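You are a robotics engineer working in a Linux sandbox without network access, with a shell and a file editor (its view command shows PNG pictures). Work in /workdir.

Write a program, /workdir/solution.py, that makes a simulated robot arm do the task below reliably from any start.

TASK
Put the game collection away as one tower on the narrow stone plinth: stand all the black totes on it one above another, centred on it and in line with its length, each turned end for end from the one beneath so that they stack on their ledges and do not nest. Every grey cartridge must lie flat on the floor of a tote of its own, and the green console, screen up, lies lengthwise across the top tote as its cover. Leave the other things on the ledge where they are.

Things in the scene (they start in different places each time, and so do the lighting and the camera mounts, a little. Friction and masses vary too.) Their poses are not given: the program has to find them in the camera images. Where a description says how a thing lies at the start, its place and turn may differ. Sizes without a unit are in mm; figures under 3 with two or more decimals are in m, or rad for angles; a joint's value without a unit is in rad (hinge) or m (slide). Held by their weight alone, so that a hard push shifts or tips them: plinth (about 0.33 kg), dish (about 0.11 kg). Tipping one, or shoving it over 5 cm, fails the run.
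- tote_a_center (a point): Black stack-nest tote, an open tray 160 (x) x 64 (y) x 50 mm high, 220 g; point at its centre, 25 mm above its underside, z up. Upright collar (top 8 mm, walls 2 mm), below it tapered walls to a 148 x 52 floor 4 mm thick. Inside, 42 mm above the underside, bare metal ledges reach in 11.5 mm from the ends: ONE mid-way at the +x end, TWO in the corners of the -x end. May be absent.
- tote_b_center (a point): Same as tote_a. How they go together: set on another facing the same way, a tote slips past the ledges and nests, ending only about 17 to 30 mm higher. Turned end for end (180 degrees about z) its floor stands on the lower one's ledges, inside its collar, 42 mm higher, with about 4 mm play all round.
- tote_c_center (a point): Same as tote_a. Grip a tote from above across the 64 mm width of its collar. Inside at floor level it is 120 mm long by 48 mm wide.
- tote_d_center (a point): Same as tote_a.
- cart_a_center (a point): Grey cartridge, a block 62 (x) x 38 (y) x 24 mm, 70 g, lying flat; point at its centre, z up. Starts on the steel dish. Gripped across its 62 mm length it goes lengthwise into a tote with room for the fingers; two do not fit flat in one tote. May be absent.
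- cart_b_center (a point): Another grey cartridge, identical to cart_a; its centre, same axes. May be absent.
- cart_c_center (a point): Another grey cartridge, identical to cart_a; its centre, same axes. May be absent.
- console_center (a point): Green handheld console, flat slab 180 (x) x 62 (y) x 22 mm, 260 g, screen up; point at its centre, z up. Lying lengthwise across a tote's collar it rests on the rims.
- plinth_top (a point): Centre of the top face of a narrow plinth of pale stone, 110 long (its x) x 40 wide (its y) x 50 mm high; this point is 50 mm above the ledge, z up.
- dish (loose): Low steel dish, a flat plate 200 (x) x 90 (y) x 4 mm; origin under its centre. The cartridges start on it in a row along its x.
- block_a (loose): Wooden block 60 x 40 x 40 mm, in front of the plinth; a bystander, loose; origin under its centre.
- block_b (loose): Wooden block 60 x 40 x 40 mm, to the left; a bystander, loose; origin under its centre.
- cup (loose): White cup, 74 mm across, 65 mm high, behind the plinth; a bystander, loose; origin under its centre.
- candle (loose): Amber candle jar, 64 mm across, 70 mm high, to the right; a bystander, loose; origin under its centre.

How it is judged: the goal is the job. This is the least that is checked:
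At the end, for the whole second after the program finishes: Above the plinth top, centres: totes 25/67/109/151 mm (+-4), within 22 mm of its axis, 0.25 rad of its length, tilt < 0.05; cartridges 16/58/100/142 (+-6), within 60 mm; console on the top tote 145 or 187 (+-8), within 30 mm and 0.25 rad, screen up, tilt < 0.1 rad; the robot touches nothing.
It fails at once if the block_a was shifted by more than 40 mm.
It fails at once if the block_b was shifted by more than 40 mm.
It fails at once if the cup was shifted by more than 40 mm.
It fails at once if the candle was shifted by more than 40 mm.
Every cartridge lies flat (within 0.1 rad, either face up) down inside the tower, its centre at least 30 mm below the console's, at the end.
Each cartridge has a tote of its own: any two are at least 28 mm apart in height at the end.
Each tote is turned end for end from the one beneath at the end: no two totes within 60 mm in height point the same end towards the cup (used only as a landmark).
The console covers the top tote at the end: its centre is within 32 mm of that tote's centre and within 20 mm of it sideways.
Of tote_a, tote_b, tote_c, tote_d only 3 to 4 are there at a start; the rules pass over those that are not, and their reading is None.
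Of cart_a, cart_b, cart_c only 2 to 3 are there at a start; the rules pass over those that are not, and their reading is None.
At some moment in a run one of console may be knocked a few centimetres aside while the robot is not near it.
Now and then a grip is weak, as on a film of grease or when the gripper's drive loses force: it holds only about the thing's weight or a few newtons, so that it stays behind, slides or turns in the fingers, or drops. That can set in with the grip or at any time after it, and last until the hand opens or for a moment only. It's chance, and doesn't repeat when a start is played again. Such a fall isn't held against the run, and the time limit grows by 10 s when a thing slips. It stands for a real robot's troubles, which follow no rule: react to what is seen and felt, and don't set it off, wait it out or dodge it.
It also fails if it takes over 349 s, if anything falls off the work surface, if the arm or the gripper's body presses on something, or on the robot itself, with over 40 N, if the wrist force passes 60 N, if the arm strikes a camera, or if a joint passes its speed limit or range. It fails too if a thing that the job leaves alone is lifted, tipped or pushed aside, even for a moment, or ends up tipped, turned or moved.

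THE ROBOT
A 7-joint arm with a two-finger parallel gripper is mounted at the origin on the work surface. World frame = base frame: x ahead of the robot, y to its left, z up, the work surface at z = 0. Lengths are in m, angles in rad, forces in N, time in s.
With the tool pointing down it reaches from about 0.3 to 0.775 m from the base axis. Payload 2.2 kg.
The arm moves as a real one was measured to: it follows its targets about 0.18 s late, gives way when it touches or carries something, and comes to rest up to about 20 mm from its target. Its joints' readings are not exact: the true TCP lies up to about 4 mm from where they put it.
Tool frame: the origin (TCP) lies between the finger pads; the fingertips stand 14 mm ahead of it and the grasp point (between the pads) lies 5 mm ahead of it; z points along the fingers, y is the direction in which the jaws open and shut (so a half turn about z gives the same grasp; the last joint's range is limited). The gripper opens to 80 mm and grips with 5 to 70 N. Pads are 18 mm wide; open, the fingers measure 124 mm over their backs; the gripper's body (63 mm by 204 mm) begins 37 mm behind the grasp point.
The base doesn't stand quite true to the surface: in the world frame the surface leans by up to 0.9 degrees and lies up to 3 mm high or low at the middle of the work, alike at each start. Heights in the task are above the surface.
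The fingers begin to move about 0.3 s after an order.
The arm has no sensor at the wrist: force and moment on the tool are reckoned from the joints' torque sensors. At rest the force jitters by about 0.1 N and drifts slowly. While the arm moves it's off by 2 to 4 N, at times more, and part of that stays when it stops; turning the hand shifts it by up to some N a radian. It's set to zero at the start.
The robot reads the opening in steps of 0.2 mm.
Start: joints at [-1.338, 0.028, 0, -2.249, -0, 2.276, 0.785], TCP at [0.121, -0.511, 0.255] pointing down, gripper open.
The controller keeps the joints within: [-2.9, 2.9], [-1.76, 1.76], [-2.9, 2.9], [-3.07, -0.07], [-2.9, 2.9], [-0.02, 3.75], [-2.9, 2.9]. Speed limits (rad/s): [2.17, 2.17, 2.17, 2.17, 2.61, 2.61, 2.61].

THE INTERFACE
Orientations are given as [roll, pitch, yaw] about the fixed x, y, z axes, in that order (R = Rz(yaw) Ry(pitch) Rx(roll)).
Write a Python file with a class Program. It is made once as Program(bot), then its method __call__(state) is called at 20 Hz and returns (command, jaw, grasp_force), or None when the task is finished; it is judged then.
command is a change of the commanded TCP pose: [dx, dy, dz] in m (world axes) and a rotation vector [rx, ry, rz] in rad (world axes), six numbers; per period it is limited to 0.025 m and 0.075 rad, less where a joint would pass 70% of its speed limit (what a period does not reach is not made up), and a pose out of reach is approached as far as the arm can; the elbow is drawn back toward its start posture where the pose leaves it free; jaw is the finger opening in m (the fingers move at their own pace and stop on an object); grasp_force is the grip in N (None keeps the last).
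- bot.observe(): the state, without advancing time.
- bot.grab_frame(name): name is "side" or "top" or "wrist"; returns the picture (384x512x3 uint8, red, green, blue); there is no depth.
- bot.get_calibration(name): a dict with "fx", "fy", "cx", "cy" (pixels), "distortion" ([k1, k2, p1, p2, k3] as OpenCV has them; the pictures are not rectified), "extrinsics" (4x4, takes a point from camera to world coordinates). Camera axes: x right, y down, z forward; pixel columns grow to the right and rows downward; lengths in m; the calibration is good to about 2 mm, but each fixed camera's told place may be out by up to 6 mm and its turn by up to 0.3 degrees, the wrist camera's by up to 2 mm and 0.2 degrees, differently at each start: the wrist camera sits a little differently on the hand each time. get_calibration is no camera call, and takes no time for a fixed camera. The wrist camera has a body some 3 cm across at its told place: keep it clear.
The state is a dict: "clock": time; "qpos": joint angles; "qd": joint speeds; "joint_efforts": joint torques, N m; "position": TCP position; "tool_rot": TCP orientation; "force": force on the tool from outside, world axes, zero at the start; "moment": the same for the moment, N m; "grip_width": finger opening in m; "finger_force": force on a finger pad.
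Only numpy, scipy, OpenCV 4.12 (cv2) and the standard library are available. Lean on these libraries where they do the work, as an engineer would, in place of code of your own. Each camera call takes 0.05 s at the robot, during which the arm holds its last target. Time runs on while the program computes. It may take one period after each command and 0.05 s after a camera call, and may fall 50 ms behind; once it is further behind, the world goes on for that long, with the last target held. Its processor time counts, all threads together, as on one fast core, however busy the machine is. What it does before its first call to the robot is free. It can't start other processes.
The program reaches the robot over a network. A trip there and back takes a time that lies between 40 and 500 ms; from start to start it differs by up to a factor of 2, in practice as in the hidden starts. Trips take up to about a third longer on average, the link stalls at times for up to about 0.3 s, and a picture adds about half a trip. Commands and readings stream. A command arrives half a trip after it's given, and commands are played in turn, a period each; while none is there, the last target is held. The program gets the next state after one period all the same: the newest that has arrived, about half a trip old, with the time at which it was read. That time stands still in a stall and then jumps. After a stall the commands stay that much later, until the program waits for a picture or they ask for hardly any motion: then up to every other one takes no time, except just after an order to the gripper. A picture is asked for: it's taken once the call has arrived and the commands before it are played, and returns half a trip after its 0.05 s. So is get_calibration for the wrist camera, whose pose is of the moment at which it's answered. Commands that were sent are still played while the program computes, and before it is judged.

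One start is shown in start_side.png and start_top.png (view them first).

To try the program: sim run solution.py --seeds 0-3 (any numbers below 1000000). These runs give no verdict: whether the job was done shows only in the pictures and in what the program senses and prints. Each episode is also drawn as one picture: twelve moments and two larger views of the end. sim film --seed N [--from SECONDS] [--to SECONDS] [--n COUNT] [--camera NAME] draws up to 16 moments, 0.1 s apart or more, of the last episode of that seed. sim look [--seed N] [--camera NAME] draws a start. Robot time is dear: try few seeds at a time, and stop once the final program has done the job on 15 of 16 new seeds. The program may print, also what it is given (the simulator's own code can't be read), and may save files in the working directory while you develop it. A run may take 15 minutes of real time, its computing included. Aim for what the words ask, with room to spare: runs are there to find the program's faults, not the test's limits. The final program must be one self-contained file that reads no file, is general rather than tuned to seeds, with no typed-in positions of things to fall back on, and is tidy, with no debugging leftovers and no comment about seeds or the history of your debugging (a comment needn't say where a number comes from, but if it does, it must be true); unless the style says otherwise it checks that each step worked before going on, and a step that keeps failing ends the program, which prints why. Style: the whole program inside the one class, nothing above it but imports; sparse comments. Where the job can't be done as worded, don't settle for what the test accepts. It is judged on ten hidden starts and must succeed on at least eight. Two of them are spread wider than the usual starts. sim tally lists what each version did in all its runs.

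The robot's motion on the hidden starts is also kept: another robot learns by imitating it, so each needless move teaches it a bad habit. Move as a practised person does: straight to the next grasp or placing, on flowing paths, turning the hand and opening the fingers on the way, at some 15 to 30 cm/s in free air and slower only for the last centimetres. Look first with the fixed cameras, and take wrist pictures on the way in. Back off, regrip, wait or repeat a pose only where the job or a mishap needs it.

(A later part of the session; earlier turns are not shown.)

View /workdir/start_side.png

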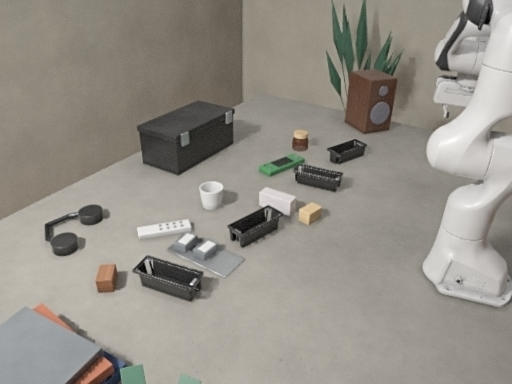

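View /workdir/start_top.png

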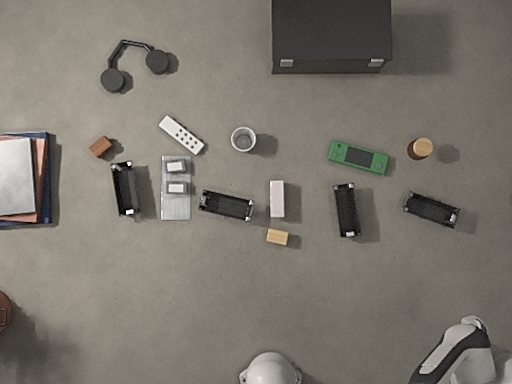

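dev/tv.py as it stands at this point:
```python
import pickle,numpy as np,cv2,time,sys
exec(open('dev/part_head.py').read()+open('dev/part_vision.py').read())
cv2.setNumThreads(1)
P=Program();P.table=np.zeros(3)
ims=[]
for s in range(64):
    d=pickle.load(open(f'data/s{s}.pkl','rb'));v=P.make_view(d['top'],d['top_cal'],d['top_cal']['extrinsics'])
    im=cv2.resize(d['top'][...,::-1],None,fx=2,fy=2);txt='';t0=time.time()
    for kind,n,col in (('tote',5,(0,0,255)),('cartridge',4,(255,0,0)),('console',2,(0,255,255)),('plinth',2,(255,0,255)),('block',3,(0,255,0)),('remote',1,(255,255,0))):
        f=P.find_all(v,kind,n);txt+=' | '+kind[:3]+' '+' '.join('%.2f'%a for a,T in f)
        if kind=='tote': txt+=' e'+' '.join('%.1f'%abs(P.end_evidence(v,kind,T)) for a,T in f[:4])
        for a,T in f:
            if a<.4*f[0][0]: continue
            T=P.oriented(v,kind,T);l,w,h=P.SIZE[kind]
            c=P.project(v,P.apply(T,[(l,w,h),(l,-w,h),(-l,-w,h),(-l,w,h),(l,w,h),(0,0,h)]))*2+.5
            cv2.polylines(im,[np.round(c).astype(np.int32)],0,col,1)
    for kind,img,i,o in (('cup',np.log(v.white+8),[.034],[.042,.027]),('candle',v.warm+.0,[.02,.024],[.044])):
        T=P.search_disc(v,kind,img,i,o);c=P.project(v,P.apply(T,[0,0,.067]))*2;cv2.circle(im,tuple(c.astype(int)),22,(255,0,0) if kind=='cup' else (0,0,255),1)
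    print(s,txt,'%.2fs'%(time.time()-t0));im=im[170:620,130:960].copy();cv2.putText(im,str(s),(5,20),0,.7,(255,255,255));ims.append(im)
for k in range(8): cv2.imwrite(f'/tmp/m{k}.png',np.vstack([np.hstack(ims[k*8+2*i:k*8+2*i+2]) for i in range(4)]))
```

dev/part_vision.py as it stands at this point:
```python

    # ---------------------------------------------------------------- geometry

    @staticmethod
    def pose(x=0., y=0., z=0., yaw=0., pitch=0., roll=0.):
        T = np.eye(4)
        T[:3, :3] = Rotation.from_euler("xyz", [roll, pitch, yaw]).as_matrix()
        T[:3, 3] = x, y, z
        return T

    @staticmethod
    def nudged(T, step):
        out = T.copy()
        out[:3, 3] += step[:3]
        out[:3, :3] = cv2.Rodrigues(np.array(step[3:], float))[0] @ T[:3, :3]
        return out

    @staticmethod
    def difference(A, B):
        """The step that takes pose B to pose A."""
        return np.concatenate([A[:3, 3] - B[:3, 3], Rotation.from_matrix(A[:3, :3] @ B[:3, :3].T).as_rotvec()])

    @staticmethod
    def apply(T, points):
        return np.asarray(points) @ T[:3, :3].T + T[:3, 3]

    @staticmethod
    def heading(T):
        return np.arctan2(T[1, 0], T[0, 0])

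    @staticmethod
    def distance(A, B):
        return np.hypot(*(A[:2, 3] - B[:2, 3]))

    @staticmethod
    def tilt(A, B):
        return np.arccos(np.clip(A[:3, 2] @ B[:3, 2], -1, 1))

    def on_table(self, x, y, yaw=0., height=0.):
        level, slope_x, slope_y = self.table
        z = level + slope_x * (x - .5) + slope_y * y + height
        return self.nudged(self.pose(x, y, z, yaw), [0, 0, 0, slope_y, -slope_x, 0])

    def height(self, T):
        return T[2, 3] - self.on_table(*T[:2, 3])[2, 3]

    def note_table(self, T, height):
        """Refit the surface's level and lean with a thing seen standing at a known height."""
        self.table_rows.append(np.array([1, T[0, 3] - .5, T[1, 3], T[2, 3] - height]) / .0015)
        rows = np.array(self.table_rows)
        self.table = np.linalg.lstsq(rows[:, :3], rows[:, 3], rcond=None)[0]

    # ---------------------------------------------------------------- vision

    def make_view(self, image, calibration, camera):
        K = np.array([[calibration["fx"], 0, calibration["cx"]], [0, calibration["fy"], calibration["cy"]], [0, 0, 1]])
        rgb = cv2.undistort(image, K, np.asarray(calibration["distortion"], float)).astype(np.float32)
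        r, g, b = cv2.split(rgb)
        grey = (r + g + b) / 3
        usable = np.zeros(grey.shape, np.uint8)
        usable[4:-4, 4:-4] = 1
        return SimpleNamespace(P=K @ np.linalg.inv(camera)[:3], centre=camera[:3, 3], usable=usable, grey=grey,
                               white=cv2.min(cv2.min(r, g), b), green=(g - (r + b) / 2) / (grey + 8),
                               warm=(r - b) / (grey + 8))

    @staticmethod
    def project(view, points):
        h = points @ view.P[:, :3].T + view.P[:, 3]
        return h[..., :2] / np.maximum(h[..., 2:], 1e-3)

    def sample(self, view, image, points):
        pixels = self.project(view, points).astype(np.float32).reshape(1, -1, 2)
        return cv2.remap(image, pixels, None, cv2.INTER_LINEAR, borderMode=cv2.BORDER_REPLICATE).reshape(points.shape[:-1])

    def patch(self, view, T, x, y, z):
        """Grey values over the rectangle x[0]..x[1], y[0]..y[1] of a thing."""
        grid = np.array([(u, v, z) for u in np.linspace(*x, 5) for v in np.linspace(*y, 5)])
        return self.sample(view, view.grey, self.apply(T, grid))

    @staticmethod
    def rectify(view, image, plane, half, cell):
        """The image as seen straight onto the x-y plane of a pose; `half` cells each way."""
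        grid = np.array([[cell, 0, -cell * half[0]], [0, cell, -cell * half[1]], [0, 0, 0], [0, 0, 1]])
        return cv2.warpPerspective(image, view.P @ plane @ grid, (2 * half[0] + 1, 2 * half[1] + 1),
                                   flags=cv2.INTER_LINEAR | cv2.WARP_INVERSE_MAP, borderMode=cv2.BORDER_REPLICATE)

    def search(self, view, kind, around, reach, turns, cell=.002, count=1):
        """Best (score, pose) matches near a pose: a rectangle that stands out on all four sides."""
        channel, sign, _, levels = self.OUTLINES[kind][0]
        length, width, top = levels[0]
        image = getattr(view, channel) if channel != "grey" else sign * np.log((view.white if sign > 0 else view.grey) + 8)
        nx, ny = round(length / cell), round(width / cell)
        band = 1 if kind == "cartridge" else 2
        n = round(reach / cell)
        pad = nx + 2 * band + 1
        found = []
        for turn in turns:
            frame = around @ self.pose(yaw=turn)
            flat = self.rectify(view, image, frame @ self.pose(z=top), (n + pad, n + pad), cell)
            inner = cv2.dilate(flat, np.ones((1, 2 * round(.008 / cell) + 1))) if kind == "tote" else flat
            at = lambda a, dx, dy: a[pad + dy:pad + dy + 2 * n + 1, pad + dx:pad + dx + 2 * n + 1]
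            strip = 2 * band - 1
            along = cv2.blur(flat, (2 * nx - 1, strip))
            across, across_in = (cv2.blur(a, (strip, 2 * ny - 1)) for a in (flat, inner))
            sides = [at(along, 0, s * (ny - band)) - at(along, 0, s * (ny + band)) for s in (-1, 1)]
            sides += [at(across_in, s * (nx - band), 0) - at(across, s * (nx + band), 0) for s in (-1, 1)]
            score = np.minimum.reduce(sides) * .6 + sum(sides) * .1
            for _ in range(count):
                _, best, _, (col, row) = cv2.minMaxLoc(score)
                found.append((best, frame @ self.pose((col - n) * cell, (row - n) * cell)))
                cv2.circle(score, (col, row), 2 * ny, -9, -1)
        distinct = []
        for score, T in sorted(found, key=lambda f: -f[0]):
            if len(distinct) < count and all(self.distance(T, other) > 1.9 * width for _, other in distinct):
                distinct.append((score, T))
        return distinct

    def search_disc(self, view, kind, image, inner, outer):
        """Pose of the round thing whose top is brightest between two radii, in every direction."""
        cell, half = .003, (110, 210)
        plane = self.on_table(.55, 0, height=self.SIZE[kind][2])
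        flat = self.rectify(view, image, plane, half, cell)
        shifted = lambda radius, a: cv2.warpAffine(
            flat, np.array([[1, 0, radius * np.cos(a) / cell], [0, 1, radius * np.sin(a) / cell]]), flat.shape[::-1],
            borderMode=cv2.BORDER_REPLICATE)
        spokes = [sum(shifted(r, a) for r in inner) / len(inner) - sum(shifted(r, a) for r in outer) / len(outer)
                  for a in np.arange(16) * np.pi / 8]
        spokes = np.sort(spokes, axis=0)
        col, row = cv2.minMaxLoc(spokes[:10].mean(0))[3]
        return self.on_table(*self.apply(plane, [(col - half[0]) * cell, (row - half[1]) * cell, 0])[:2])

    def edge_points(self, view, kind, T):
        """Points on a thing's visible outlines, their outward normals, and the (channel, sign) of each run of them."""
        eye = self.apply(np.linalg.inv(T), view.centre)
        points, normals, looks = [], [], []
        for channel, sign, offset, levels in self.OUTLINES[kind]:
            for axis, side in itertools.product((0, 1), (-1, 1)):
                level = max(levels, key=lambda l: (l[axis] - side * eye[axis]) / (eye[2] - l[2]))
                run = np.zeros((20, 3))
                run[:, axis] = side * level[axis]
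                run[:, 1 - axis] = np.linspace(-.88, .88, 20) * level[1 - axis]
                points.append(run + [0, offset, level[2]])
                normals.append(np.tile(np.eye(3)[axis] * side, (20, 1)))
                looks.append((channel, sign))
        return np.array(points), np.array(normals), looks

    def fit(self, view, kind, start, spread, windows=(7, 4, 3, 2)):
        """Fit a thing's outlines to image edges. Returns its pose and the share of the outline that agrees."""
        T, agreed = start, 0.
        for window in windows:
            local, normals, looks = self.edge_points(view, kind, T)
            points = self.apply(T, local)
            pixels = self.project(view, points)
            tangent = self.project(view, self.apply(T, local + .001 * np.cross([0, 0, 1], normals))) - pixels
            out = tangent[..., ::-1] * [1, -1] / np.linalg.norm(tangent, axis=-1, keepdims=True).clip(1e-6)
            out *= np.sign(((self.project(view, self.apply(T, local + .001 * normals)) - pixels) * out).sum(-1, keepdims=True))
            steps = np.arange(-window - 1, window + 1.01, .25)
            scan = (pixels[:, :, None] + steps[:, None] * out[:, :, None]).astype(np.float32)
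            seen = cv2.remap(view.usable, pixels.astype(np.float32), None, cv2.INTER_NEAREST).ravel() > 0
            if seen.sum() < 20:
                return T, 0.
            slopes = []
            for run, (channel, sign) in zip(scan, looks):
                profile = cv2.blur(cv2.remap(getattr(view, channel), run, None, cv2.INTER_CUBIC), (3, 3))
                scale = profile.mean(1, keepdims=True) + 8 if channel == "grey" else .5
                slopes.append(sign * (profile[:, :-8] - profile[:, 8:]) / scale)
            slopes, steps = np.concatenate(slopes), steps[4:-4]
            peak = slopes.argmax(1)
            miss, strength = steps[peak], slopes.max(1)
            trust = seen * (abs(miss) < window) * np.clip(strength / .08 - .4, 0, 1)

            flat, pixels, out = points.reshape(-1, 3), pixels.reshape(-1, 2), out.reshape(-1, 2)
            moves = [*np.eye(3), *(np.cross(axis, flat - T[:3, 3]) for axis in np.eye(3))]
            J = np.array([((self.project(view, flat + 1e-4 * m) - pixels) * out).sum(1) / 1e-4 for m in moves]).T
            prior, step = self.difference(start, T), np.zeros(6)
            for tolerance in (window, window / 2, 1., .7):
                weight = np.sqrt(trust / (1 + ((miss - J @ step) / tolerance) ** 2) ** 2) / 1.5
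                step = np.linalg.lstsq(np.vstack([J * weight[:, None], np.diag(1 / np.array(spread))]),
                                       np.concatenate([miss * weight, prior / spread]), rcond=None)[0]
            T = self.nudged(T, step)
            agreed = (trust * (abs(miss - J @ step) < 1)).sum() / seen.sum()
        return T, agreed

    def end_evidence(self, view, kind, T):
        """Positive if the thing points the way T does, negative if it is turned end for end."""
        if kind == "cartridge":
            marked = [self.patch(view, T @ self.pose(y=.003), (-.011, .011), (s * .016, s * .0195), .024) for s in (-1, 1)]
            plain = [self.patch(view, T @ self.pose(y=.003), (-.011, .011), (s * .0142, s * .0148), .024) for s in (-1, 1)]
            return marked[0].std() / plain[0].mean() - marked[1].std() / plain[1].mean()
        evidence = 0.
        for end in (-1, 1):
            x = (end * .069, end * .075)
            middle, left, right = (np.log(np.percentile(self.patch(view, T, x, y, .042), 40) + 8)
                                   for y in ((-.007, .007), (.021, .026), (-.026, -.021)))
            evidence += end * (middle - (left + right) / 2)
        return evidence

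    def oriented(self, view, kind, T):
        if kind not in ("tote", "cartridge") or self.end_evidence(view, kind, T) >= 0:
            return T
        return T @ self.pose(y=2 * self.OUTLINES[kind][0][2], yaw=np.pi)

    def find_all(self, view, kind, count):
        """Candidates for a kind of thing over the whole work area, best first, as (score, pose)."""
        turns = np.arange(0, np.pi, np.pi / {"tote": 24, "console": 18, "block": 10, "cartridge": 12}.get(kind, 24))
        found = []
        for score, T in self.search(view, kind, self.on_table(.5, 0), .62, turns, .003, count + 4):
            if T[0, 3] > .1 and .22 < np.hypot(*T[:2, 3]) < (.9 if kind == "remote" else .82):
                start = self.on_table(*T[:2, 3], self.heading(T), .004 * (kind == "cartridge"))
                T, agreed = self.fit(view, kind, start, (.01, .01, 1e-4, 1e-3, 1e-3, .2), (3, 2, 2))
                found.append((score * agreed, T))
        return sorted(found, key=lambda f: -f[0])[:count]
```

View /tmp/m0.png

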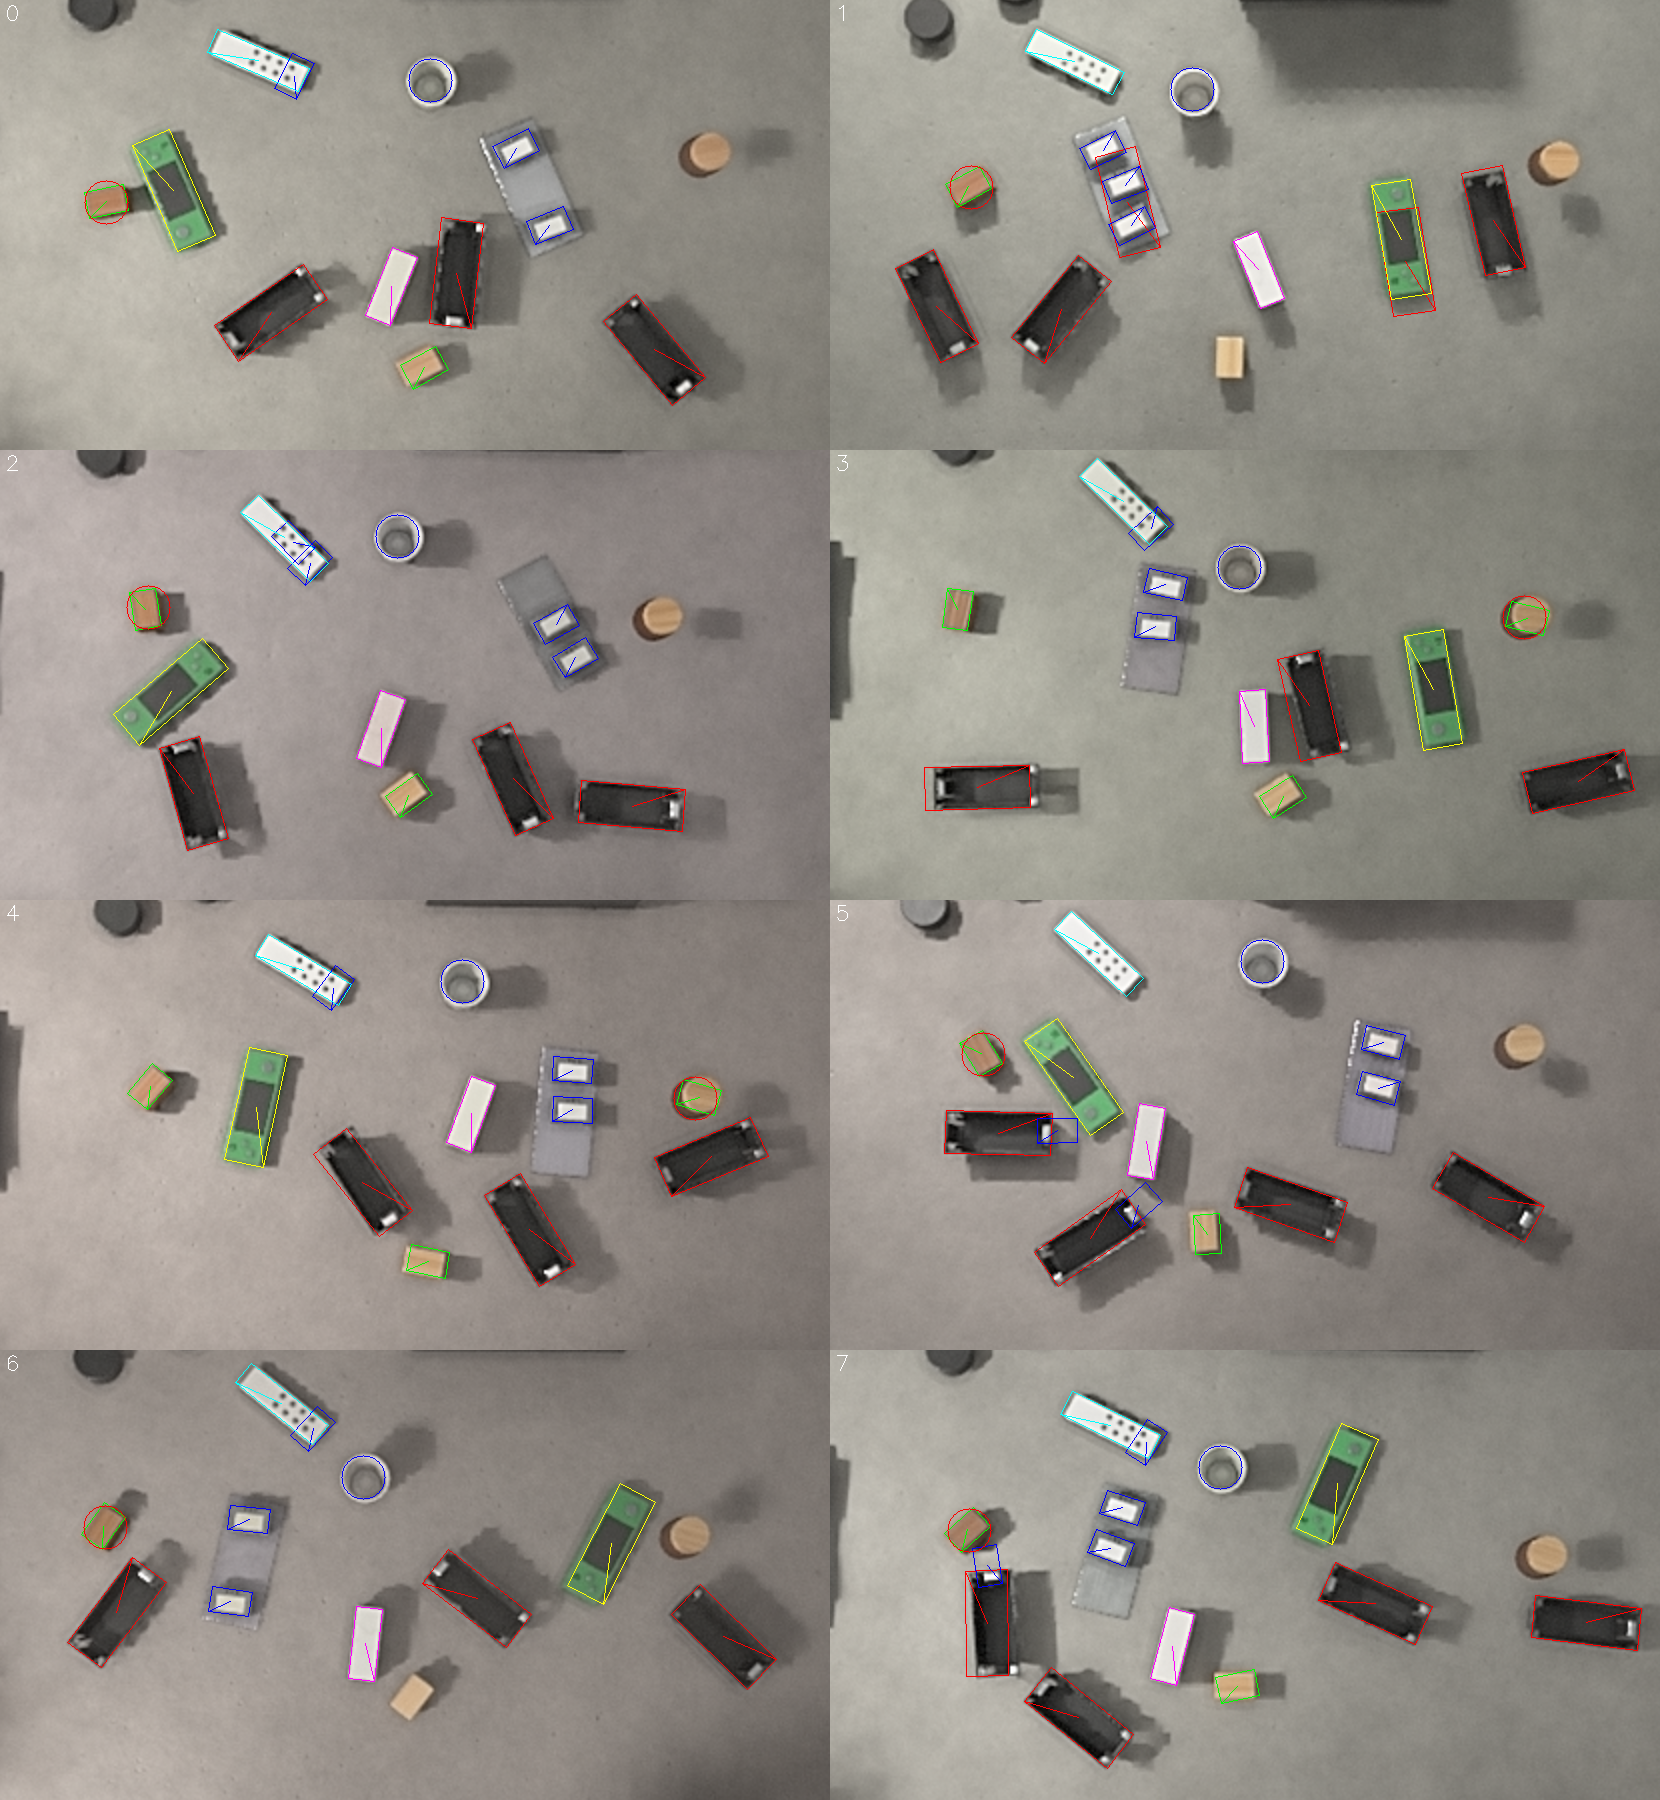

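```bash
cd /workdir; python3 - <<'E'
s=open('dev/part_vision.py').read()
i=s.index('    def search_disc');j=s.index('    def edge_points')
s=s[:i]+s[j:]
i=s.index('    def find_all')
s=s[:i]+'''    def find_all(self, view, kind, count, taken):
        """Up to `count` things of a kind in the work area that stand clear of those already found."""
        turns = np.arange(0, np.pi, np.pi / (12 if kind == "cartridge" else 24))
        length, width, top = self.SIZE[kind]
        core = np.array([(u * length, v * width, top) for u in (-.6, -.3, 0, .3, .6) for v in (-.4, 0, .4)])
        found = []
        for score, T in self.search(view, kind, self.on_table(.5, 0), .62, turns, .003, count + 6):
            if len(found) == count or T[0, 3] < .1 or not .22 < np.hypot(*T[:2, 3]) < (.9 if kind == "remote" else .8):
                continue
            start = self.on_table(*T[:2, 3], self.heading(T), .004 * (kind == "cartridge"))
            T, agreed = self.fit(view, kind, start, (.005, .005, 1e-4, 1e-3, 1e-3, .1), (2, 2, 2))
            inside = self.apply(T, core)
            shade = np.median(self.sample(view, view.grey, inside) / self.sample(view, view.ground, inside))
            if self.gaps(inside, self.solids(taken + found))[0].min() > 0:
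                if hasattr(self, "dbg"): self.dbg.append((kind, score, agreed, shade))
                if score > self.MIN_SCORE[kind] and agreed > .3 and (kind != "tote" or shade < .68):
                    found.append(self.thing(kind, T))
        return found

    def find_cup(self, view):
        """The cup's rim: a ring that is whiter than what lies just inside and outside it, all the way round."""
        cell, half = .003, (110, 210)
        plane = self.on_table(.55, 0, height=self.SIZE["cup"][2])
        flat = self.rectify(view, np.log(view.white + 8), plane, half, cell)
        spokes = []
        for a in np.arange(16) * np.pi / 8:
            inner, rim, outer = (cv2.warpAffine(flat, np.c_[np.eye(2), r / cell * np.array([np.cos(a), np.sin(a)])],
                                                flat.shape[::-1], borderMode=cv2.BORDER_REPLICATE) for r in (.026, .034, .042))
            spokes.append(2 * rim - inner - outer)
        col, row = cv2.minMaxLoc(np.sort(spokes, axis=0)[:10].mean(0))[3]
        return self.thing("cup", self.on_table(*self.apply(plane, [(col - half[0]) * cell, (row - half[1]) * cell, 0])[:2]))

    def find_wood(self, view):
        """The warm-coloured bystanders: the largest is the candle, the next two are the blocks."""
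        cell, half = .002, (160, 310)
        plane = self.on_table(.5, 0, height=.03)
        flat = self.rectify(view, view.warm, plane, half, cell)
        mask = cv2.morphologyEx(np.uint8(flat > np.median(flat) + .17), cv2.MORPH_OPEN, np.ones((7, 7)))
        _, _, stats, centres = cv2.connectedComponentsWithStats(mask)
        found = []
        for k in 1 + np.argsort(-stats[1:, cv2.CC_STAT_AREA])[:3]:
            if hasattr(self, "dbg"): self.dbg.append(('wood', stats[k, 4],))
            T = self.on_table(*self.apply(plane, [*(centres[k] - half) * cell, 0])[:2])
            if found:
                T = self.search(view, "block", T, .008, np.arange(12) * np.pi / 12)[0][1]
                T = self.fit(view, "block", T, (.005, .005, 1e-4, 1e-3, 1e-3, .2), (3, 2))[0]
            found.append(self.thing("block" if found else "candle", T))
        return found

    def find_things(self, view):
        ledges_off = cv2.morphologyEx(view.grey, cv2.MORPH_OPEN, np.ones((7, 7)))
        view.ground = cv2.medianBlur(view.grey.astype(np.uint8), 71).astype(np.float32) + 1
        found = [self.find_cup(view)] + self.find_wood(view)
        for kind, count in (("console", 1), ("plinth", 1), ("remote", 1), ("tote", 4), ("cartridge", 3)):
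            source = SimpleNamespace(**{**vars(view), "grey": ledges_off}) if kind == "tote" else view
            found += self.find_all(source, kind, count, found)
        for thing in found:
            thing.T = self.oriented(view, thing.kind, thing.T)
        return found

    @staticmethod
    def thing(kind, T):
        return SimpleNamespace(kind=kind, T=T)

    def solids(self, things):
        """Upright rounded boxes, a row each: x, y, heading, half length, half width, radius, top."""
        rows = []
        for thing in things:
            length, width, top = self.SIZE[thing.kind]
            radius = width * (thing.kind in ("cup", "candle"))
            rows.append([*thing.T[:2, 3], self.heading(thing.T), length - radius, width - radius, radius, thing.T[2, 3] + top])
        return np.array(rows).reshape(-1, 7)

    @staticmethod
    def gaps(points, solids):
        """Sideways and upward distance of every point from every solid."""
        x, y, heading, length, width, radius, top = solids.T
        dx, dy = points[..., :1] - x, points[..., 1:2] - y
        c, s = np.cos(heading), np.sin(heading)
        u, v = abs(dx * c + dy * s) - length, abs(dy * c - dx * s) - width
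        sideways = np.hypot(u.clip(0), v.clip(0)) + np.maximum(u, v).clip(None, 0) - radius
        return sideways, points[..., 2:] - top
'''
s=s.replace('''            inner = cv2.dilate(flat, np.ones((1, 2 * round(.008 / cell) + 1))) if kind == "tote" else flat
''','').replace('''            across, across_in = (cv2.blur(a, (strip, 2 * ny - 1)) for a in (flat, inner))
''','''            across = cv2.blur(flat, (strip, 2 * ny - 1))
''').replace('across_in','across')
open('dev/part_vision.py','w').write(s)
E
echo '    MIN_SCORE = {"tote": .25, "cartridge": .25, "console": .08, "plinth": .25, "remote": .25}' >> dev/part_head.py
cat > dev/tv.py <<'E'
import pickle,numpy as np,cv2,time,sys
exec(open('dev/part_head.py').read()+open('dev/part_vision.py').read())
cv2.setNumThreads(1)
P=Program();P.table=np.zeros(3)
ims=[]
for s in range(64):
    d=pickle.load(open(f'data/s{s}.pkl','rb'));v=P.make_view(d['top'],d['top_cal'],d['top_cal']['extrinsics'])
    im=cv2.resize(d['top'][...,::-1],None,fx=1.5,fy=1.5);txt='';t0=time.time();P.dbg=[]
    th=P.find_things(v);dt=time.time()-t0
    for t in th:
            T=t.T;l,w,h=P.SIZE[t.kind]
            col=dict(tote=(0,0,255),cartridge=(255,0,0),console=(0,255,255),plinth=(255,0,255),block=(0,255,0),remote=(255,255,0),cup=(0,128,255),candle=(255,0,0))[t.kind]
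            c=P.project(v,P.apply(T,[(l,0,h),(l,-w,h),(-l,-w,h),(-l,w,h),(l,w,h),(l,0,h),(l+.02,0,h)]))*1.5+.25
            cv2.polylines(im,[np.round(c).astype(np.int32)],0,col,1)
    for k in ('wood','console','plinth','tote','cartridge'):
        txt+=' | '+' '.join('/'.join('%d'%(a*(1 if k=='wood' else 100)) for a in r[1:]) for r in [r for r in P.dbg if r[0]==k][:5 if k=='tote' else 4])
    print(s,txt,'e',' '.join('%.1f'%P.end_evidence(v,'tote',t.T) for t in th if t.kind=='tote'),'%.2fs'%dt);im=im[130:470,100:720].copy();cv2.putText(im,str(s),(5,20),0,.7,(255,255,255));ims.append(im)
for k in range(4): cv2.imwrite(f'/tmp/m{k}.png',np.vstack([np.hstack((ims+ims)[k*18+3*i:k*18+3*i+3]) for i in range(6)]))
E
OMP_NUM_THREADS=1 python3 dev/tv.py
```

View /tmp/m1.png

```text
0  | 1067 785 732 | 14/63/51 | 48/100/141 | 65/97/38 57/83/33 52/68/36 | 54/100/161 47/100/161 e 3.0 3.0 3.1 0.43s
1  | 1112 804 755 | 19/58/53 | 59/100/151 | 57/65/38 53/81/32 46/73/34 21/65/72 | 48/100/150 43/100/152 39/100/145 e 2.4 1.9 2.5 0.40s
2  | 1075 835 793 | 16/72/52 | 45/100/137 | 52/76/27 52/90/29 43/68/37 | 43/100/143 39/100/147 22/60/131 e 2.5 2.8 2.1 0.45s
3  | 1054 762 730 | 14/75/50 | 52/100/146 | 67/71/31 52/99/42 41/87/36 | 48/100/151 36/100/149 24/58/136 e 1.7 2.1 2.7 0.41s
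4  | 1046 803 702 | 16/57/53 | 52/100/148 | 57/88/30 53/68/35 52/83/34 | 54/100/167 47/100/164 26/45/154 e 3.2 2.8 3.2 0.39s
5  | 1015 725 725 | 19/49/60 | 51/100/144 | 63/57/29 53/92/39 51/78/35 47/92/39 | 41/100/166 37/100/163 26/60/171 e 2.1 2.3 3.1 1.5 0.41s
6  | 998 766 503 | 16/64/59 | 53/100/143 | 55/71/40 48/72/39 36/73/41 | 33/100/132 29/100/134 e 2.3 1.8 1.6 0.37s
7  | 1054 748 723 | 19/61/50 | 49/100/140 | 62/90/34 61/80/27 56/98/33 54/78/29 | 58/100/144 53/100/140 25/25/103 23/46/97 e 2.0 3.0 2.7 2.8 0.40s
8  | 1103 754 462 | 17/73/53 | 59/100/152 | 60/91/47 56/86/30 53/78/33 48/68/36 | 34/100/154 33/100/153 e 2.4 4.0 2.6 2.2 0.39s
9  | 1102 803 737 | 17/78/55 | 57/100/148 | 71/82/42 68/66/34 61/75/40 57/87/36 | 48/100/167 47/100/170 46/100/165 e 3.3 3.1 2.7 2.9 0.40s
10  | 1093 779 762 | 13/70/58 | 59/100/154 | 44/83/50 40/79/53 40/68/36 | 36/100/148 30/100/143 28/100/146 e 2.3 2.1 2.3 0.37s
11  | 1134 808 781 | 16/76/53 | 61/100/152 | 55/81/31 51/92/37 48/79/51 | 50/100/168 49/100/164 27/43/161 e 3.3 2.3 2.5 0.40s
12  | 1032 796 696 | 21/53/48 | 51/100/139 | 71/71/26 65/85/32 59/85/34 | 60/100/149 57/100/146 52/100/150 e 1.6 2.8 2.7 0.40s
13  | 1023 694 577 | 15/53/55 | 52/100/145 | 57/75/42 49/77/57 37/96/42 36/80/40 | 41/100/148 35/100/140 e 2.5 2.8 2.4 2.4 0.37s
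14  | 1015 676 624 | 21/57/48 | 44/100/126 | 76/93/37 70/91/35 62/72/41 58/70/28 | 49/100/144 42/100/140 37/100/136 e 1.8 2.4 2.3 1.2 0.37s
15  | 963 714 697 | 13/50/65 | 48/100/144 | 50/100/42 42/95/50 39/85/40 34/90/48 | 57/100/151 50/100/151 44/100/151 e 2.3 2.0 2.4 2.4 0.36s
16  | 990 796 669 | 17/60/54 | 55/100/142 | 63/82/29 62/97/22 54/85/34 | 49/100/145 49/100/146 43/100/143 e 2.3 2.6 2.3 0.36s
17  | 1005 672 619 | 16/58/58 | 50/100/138 | 33/85/38 31/72/50 29/86/48 | 50/100/144 35/100/143 19/39/118 e 2.4 1.8 1.8 0.35s
18  | 989 787 710 | 16/55/53 | 54/100/149 | 63/69/26 60/80/30 59/78/35 51/68/40 | 32/100/145 28/100/149 26/54/158 e 2.7 2.9 2.9 2.3 0.34s
19  | 1107 781 765 | 16/68/55 | 56/100/150 | 50/83/30 36/84/45 27/88/44 18/35/46 | 40/100/145 38/100/146 26/56/149 e 2.7 2.3 2.3 0.37s
20  | 1013 733 714 | 16/56/61 | 63/100/154 | 62/78/27 52/55/36 40/75/51 35/92/54 | 51/100/153 51/100/152 e 2.7 2.3 1.6 2.1 0.35s
21  | 1020 693 538 | 16/59/50 | 42/100/137 | 66/86/31 37/82/51 32/73/58 14/28/87 | 45/100/141 39/100/140 37/100/137 e 2.5 2.1 2.2 0.36s
22  | 1022 732 589 | 18/71/52 | 60/100/139 | 60/87/25 52/90/42 50/81/45 20/36/35 | 52/100/147 49/100/144 48/100/146 e 2.2 2.7 2.6 0.36s
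23  | 1075 772 735 | 19/70/52 | 61/100/158 | 62/76/28 53/92/31 45/65/30 | 44/100/156 35/100/154 35/100/146 e 2.9 4.0 2.7 0.36s
24  | 1052 820 718 | 17/56/50 | 65/100/160 | 51/73/35 42/76/43 35/81/43 | 40/100/152 31/100/147 24/65/132 e 2.3 2.8 2.3 0.36s
25  | 961 637 635 | 13/64/62 | 50/100/140 | 43/86/46 40/78/42 38/90/49 37/100/37 | 40/100/149 33/100/150 31/100/149 e 2.1 2.0 1.8 1.5 0.36s
26  | 1064 799 761 | 14/69/53 | 55/100/146 | 53/77/56 43/91/48 41/77/38 39/81/36 | 46/100/147 41/100/152 e 3.0 2.2 2.0 2.0 0.36s
27  | 1060 799 706 | 20/65/50 | 57/100/148 | 76/87/45 67/66/25 58/81/31 | 45/100/162 36/100/163 35/100/162 e 3.2 1.7 2.6 0.37s
28  | 1045 802 707 | 19/66/53 | 57/100/148 | 54/81/35 52/63/35 43/81/31 | 45/100/156 40/100/159 37/100/164 e 2.6 2.4 2.4 0.37s
29  | 1037 814 700 | 17/70/52 | 53/100/148 | 62/80/28 61/91/32 43/80/44 26/34/93 | 38/100/149 33/100/149 e 3.3 3.1 2.5 0.39s
30  | 1054 827 713 | 15/53/57 | 58/100/152 | 48/90/36 46/100/37 38/93/39 | 36/100/140 36/100/149 28/61/182 e 2.4 2.9 1.7 0.37s
31  | 1075 790 775 | 12/69/61 | 55/100/150 | 55/67/36 49/77/32 46/73/33 39/81/37 | 62/100/173 51/100/172 50/100/175 e 2.4 3.0 2.9 2.5 0.37s
32  | 1069 830 614 | 15/77/59 | 65/100/158 | 64/80/33 62/95/41 47/80/30 | 50/100/166 49/100/166 23/57/135 e 2.9 3.3 3.9 0.40s
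33  | 1052 824 703 | 17/57/50 | 45/100/135 | 73/86/33 63/93/32 55/89/64 53/94/27 | 55/100/140 50/100/137 46/100/136 e 2.6 3.0 2.6 2.8 0.38s
34  | 1035 766 640 | 14/55/59 | 65/100/156 | 52/75/44 37/92/49 36/76/52 | 45/100/139 45/100/143 20/52/120 e 1.9 1.7 1.9 0.40s
35  | 1007 726 631 | 14/65/59 | 56/100/151 | 39/79/42 37/100/43 37/70/45 32/80/57 | 44/100/158 41/100/161 23/65/153 e 2.3 2.0 2.0 2.0 0.38s
36  | 1068 752 724 | 14/60/58 | 54/100/152 | 45/97/37 45/90/49 39/85/42 35/82/38 | 50/100/162 45/100/156 44/100/156 e 1.9 2.9 2.5 2.1 0.38s
37  | 954 841 626 | 17/62/44 | 54/100/145 | 71/85/40 70/82/50 64/91/35 62/87/32 | 48/100/157 47/100/148 39/100/151 e 3.3 2.6 2.8 2.9 0.38s
38  | 1022 799 656 | 17/58/56 | 51/100/143 | 49/83/34 48/65/33 41/77/39 39/61/40 | 44/100/145 42/100/140 e 1.4 2.0 1.7 2.1 0.37s
39  | 1046 836 603 | 18/61/50 | 54/100/146 | 61/95/24 56/88/35 52/86/45 51/93/56 | 39/100/149 37/100/153 e 2.2 3.3 3.1 4.5 0.36s
40  | 999 745 532 | 15/58/51 | 44/100/129 | 44/98/45 41/84/35 38/99/33 | 42/100/145 40/100/146 25/56/113 e 2.3 2.4 2.2 0.35s
41  | 1118 804 739 | 13/41/67 | 57/100/153 | 49/82/41 44/77/49 36/81/47 36/81/42 | 45/100/148 38/100/148 e 3.9 3.7 1.6 2.7 0.36s
42  | 1032 706 683 | 14/48/55 | 48/100/141 | 47/100/36 45/91/40 42/96/35 40/84/38 | 35/100/137 34/100/138 31/100/147 e 1.6 1.4 1.8 2.0 0.35s
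43  | 1039 801 759 | 15/87/56 | 60/100/146 | 69/92/49 61/73/26 51/92/37 | 39/100/142 27/100/141 25/23/101 e 3.6 2.9 3.1 0.38s
44  | 1066 788 717 | 16/56/56 | 56/100/146 | 59/87/31 56/70/36 37/68/47 | 47/100/163 45/100/164 39/100/163 e 4.2 2.4 0.5 0.36s
45  | 1084 815 714 | 19/56/50 | 69/100/161 | 82/63/27 66/96/33 50/78/38 | 39/100/155 38/100/156 30/100/154 e 2.8 2.7 2.4 0.37s
46  | 992 738 675 | 18/60/50 | 44/100/135 | 64/82/26 57/81/30 30/69/46 24/30/47 | 48/100/163 46/100/168 37/100/176 e 4.5 2.9 1.7 0.38s
47  | 1087 854 799 | 18/62/56 | 54/100/148 | 54/81/57 50/51/33 50/93/33 | 43/100/164 37/100/165 e 4.1 2.5 3.0 0.37s
48  | 1034 854 643 | 14/75/53 | 58/100/145 | 62/83/36 51/77/35 41/81/40 | 53/100/163 46/100/165 38/100/173 e 3.4 2.7 2.2 0.35s
49  | 1021 718 717 | 17/60/52 | 45/100/142 | 52/90/38 51/75/35 48/80/36 48/79/39 | 51/100/152 38/100/163 21/38/141 e 2.2 2.3 2.1 2.7 0.35s
50  | 1007 770 655 | 13/44/57 | 70/100/160 | 69/71/27 58/95/37 54/76/39 | 54/100/162 51/100/156 41/100/163 e 3.1 2.4 2.2 0.37s
51  | 1064 783 743 | 16/65/53 | 54/100/142 | 73/85/31 65/98/24 63/76/27 53/80/34 | 41/100/148 40/100/157 27/57/134 e 2.5 2.3 2.9 2.8 0.36s
52  | 1082 809 715 | 17/69/50 | 50/100/135 | 71/70/32 57/80/37 54/82/40 51/86/44 | 45/100/136 44/100/141 40/100/135 e 3.0 2.2 2.4 2.7 0.38s
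53  | 1082 815 760 | 17/84/58 | 65/100/162 | 56/77/28 51/87/38 44/56/32 | 42/100/162 40/100/157 e 3.1 3.1 3.2 0.39s
54  | 1008 771 657 | 13/63/63 | 50/100/145 | 49/80/42 48/81/49 35/67/47 33/75/43 | 48/100/159 45/100/154 44/100/156 e 2.1 2.3 2.1 1.4 0.38s
55  | 1018 709 648 | 15/83/61 | 66/100/160 | 58/93/33 46/92/36 44/68/39 | 45/100/157 38/100/161 34/100/160 e 2.6 2.7 2.7 0.38s
56  | 1071 784 743 | 15/66/52 | 45/100/141 | 70/95/41 66/91/43 61/98/35 60/73/32 | 58/100/172 46/100/163 45/100/166 e 2.7 3.8 3.2 4.1 0.36s
57  | 1038 753 648 | 16/63/51 | 54/100/153 | 72/88/27 68/70/29 58/96/38 | 39/100/146 37/98/142 30/49/103 e 3.2 2.4 3.1 0.37s
58  | 932 694 640 | 12/56/61 | 48/100/140 | 35/75/43 34/82/55 34/81/41 | 58/100/147 48/100/149 19/47/121 e 1.7 2.1 2.1 0.36s
59  | 1047 793 694 | 17/55/54 | 54/100/150 | 64/75/44 48/79/38 39/91/41 | 44/100/151 39/100/150 37/100/150 e 2.3 2.7 2.0 0.38s
60  | 1041 692 666 | 15/63/53 | 50/100/142 | 60/90/43 56/95/41 34/76/43 | 37/100/137 35/100/138 31/100/136 e 3.0 3.0 2.6 0.34s
61  | 1024 774 733 | 16/70/52 | 56/100/156 | 79/97/53 64/83/32 63/80/33 60/85/30 | 46/100/150 40/100/150 e 4.0 3.3 2.6 3.0 0.36s
62  | 1009 779 698 | 16/63/53 | 39/100/134 | 67/73/24 54/87/38 50/86/41 | 49/100/158 46/100/152 35/100/150 e 3.7 2.8 2.3 0.36s
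63  | 1028 776 635 | 12/56/65 | 60/100/153 | 46/100/43 36/79/48 35/91/46 33/86/34 | 43/100/148 34/100/144 e 2.2 2.0 1.4 1.7 0.36s
```

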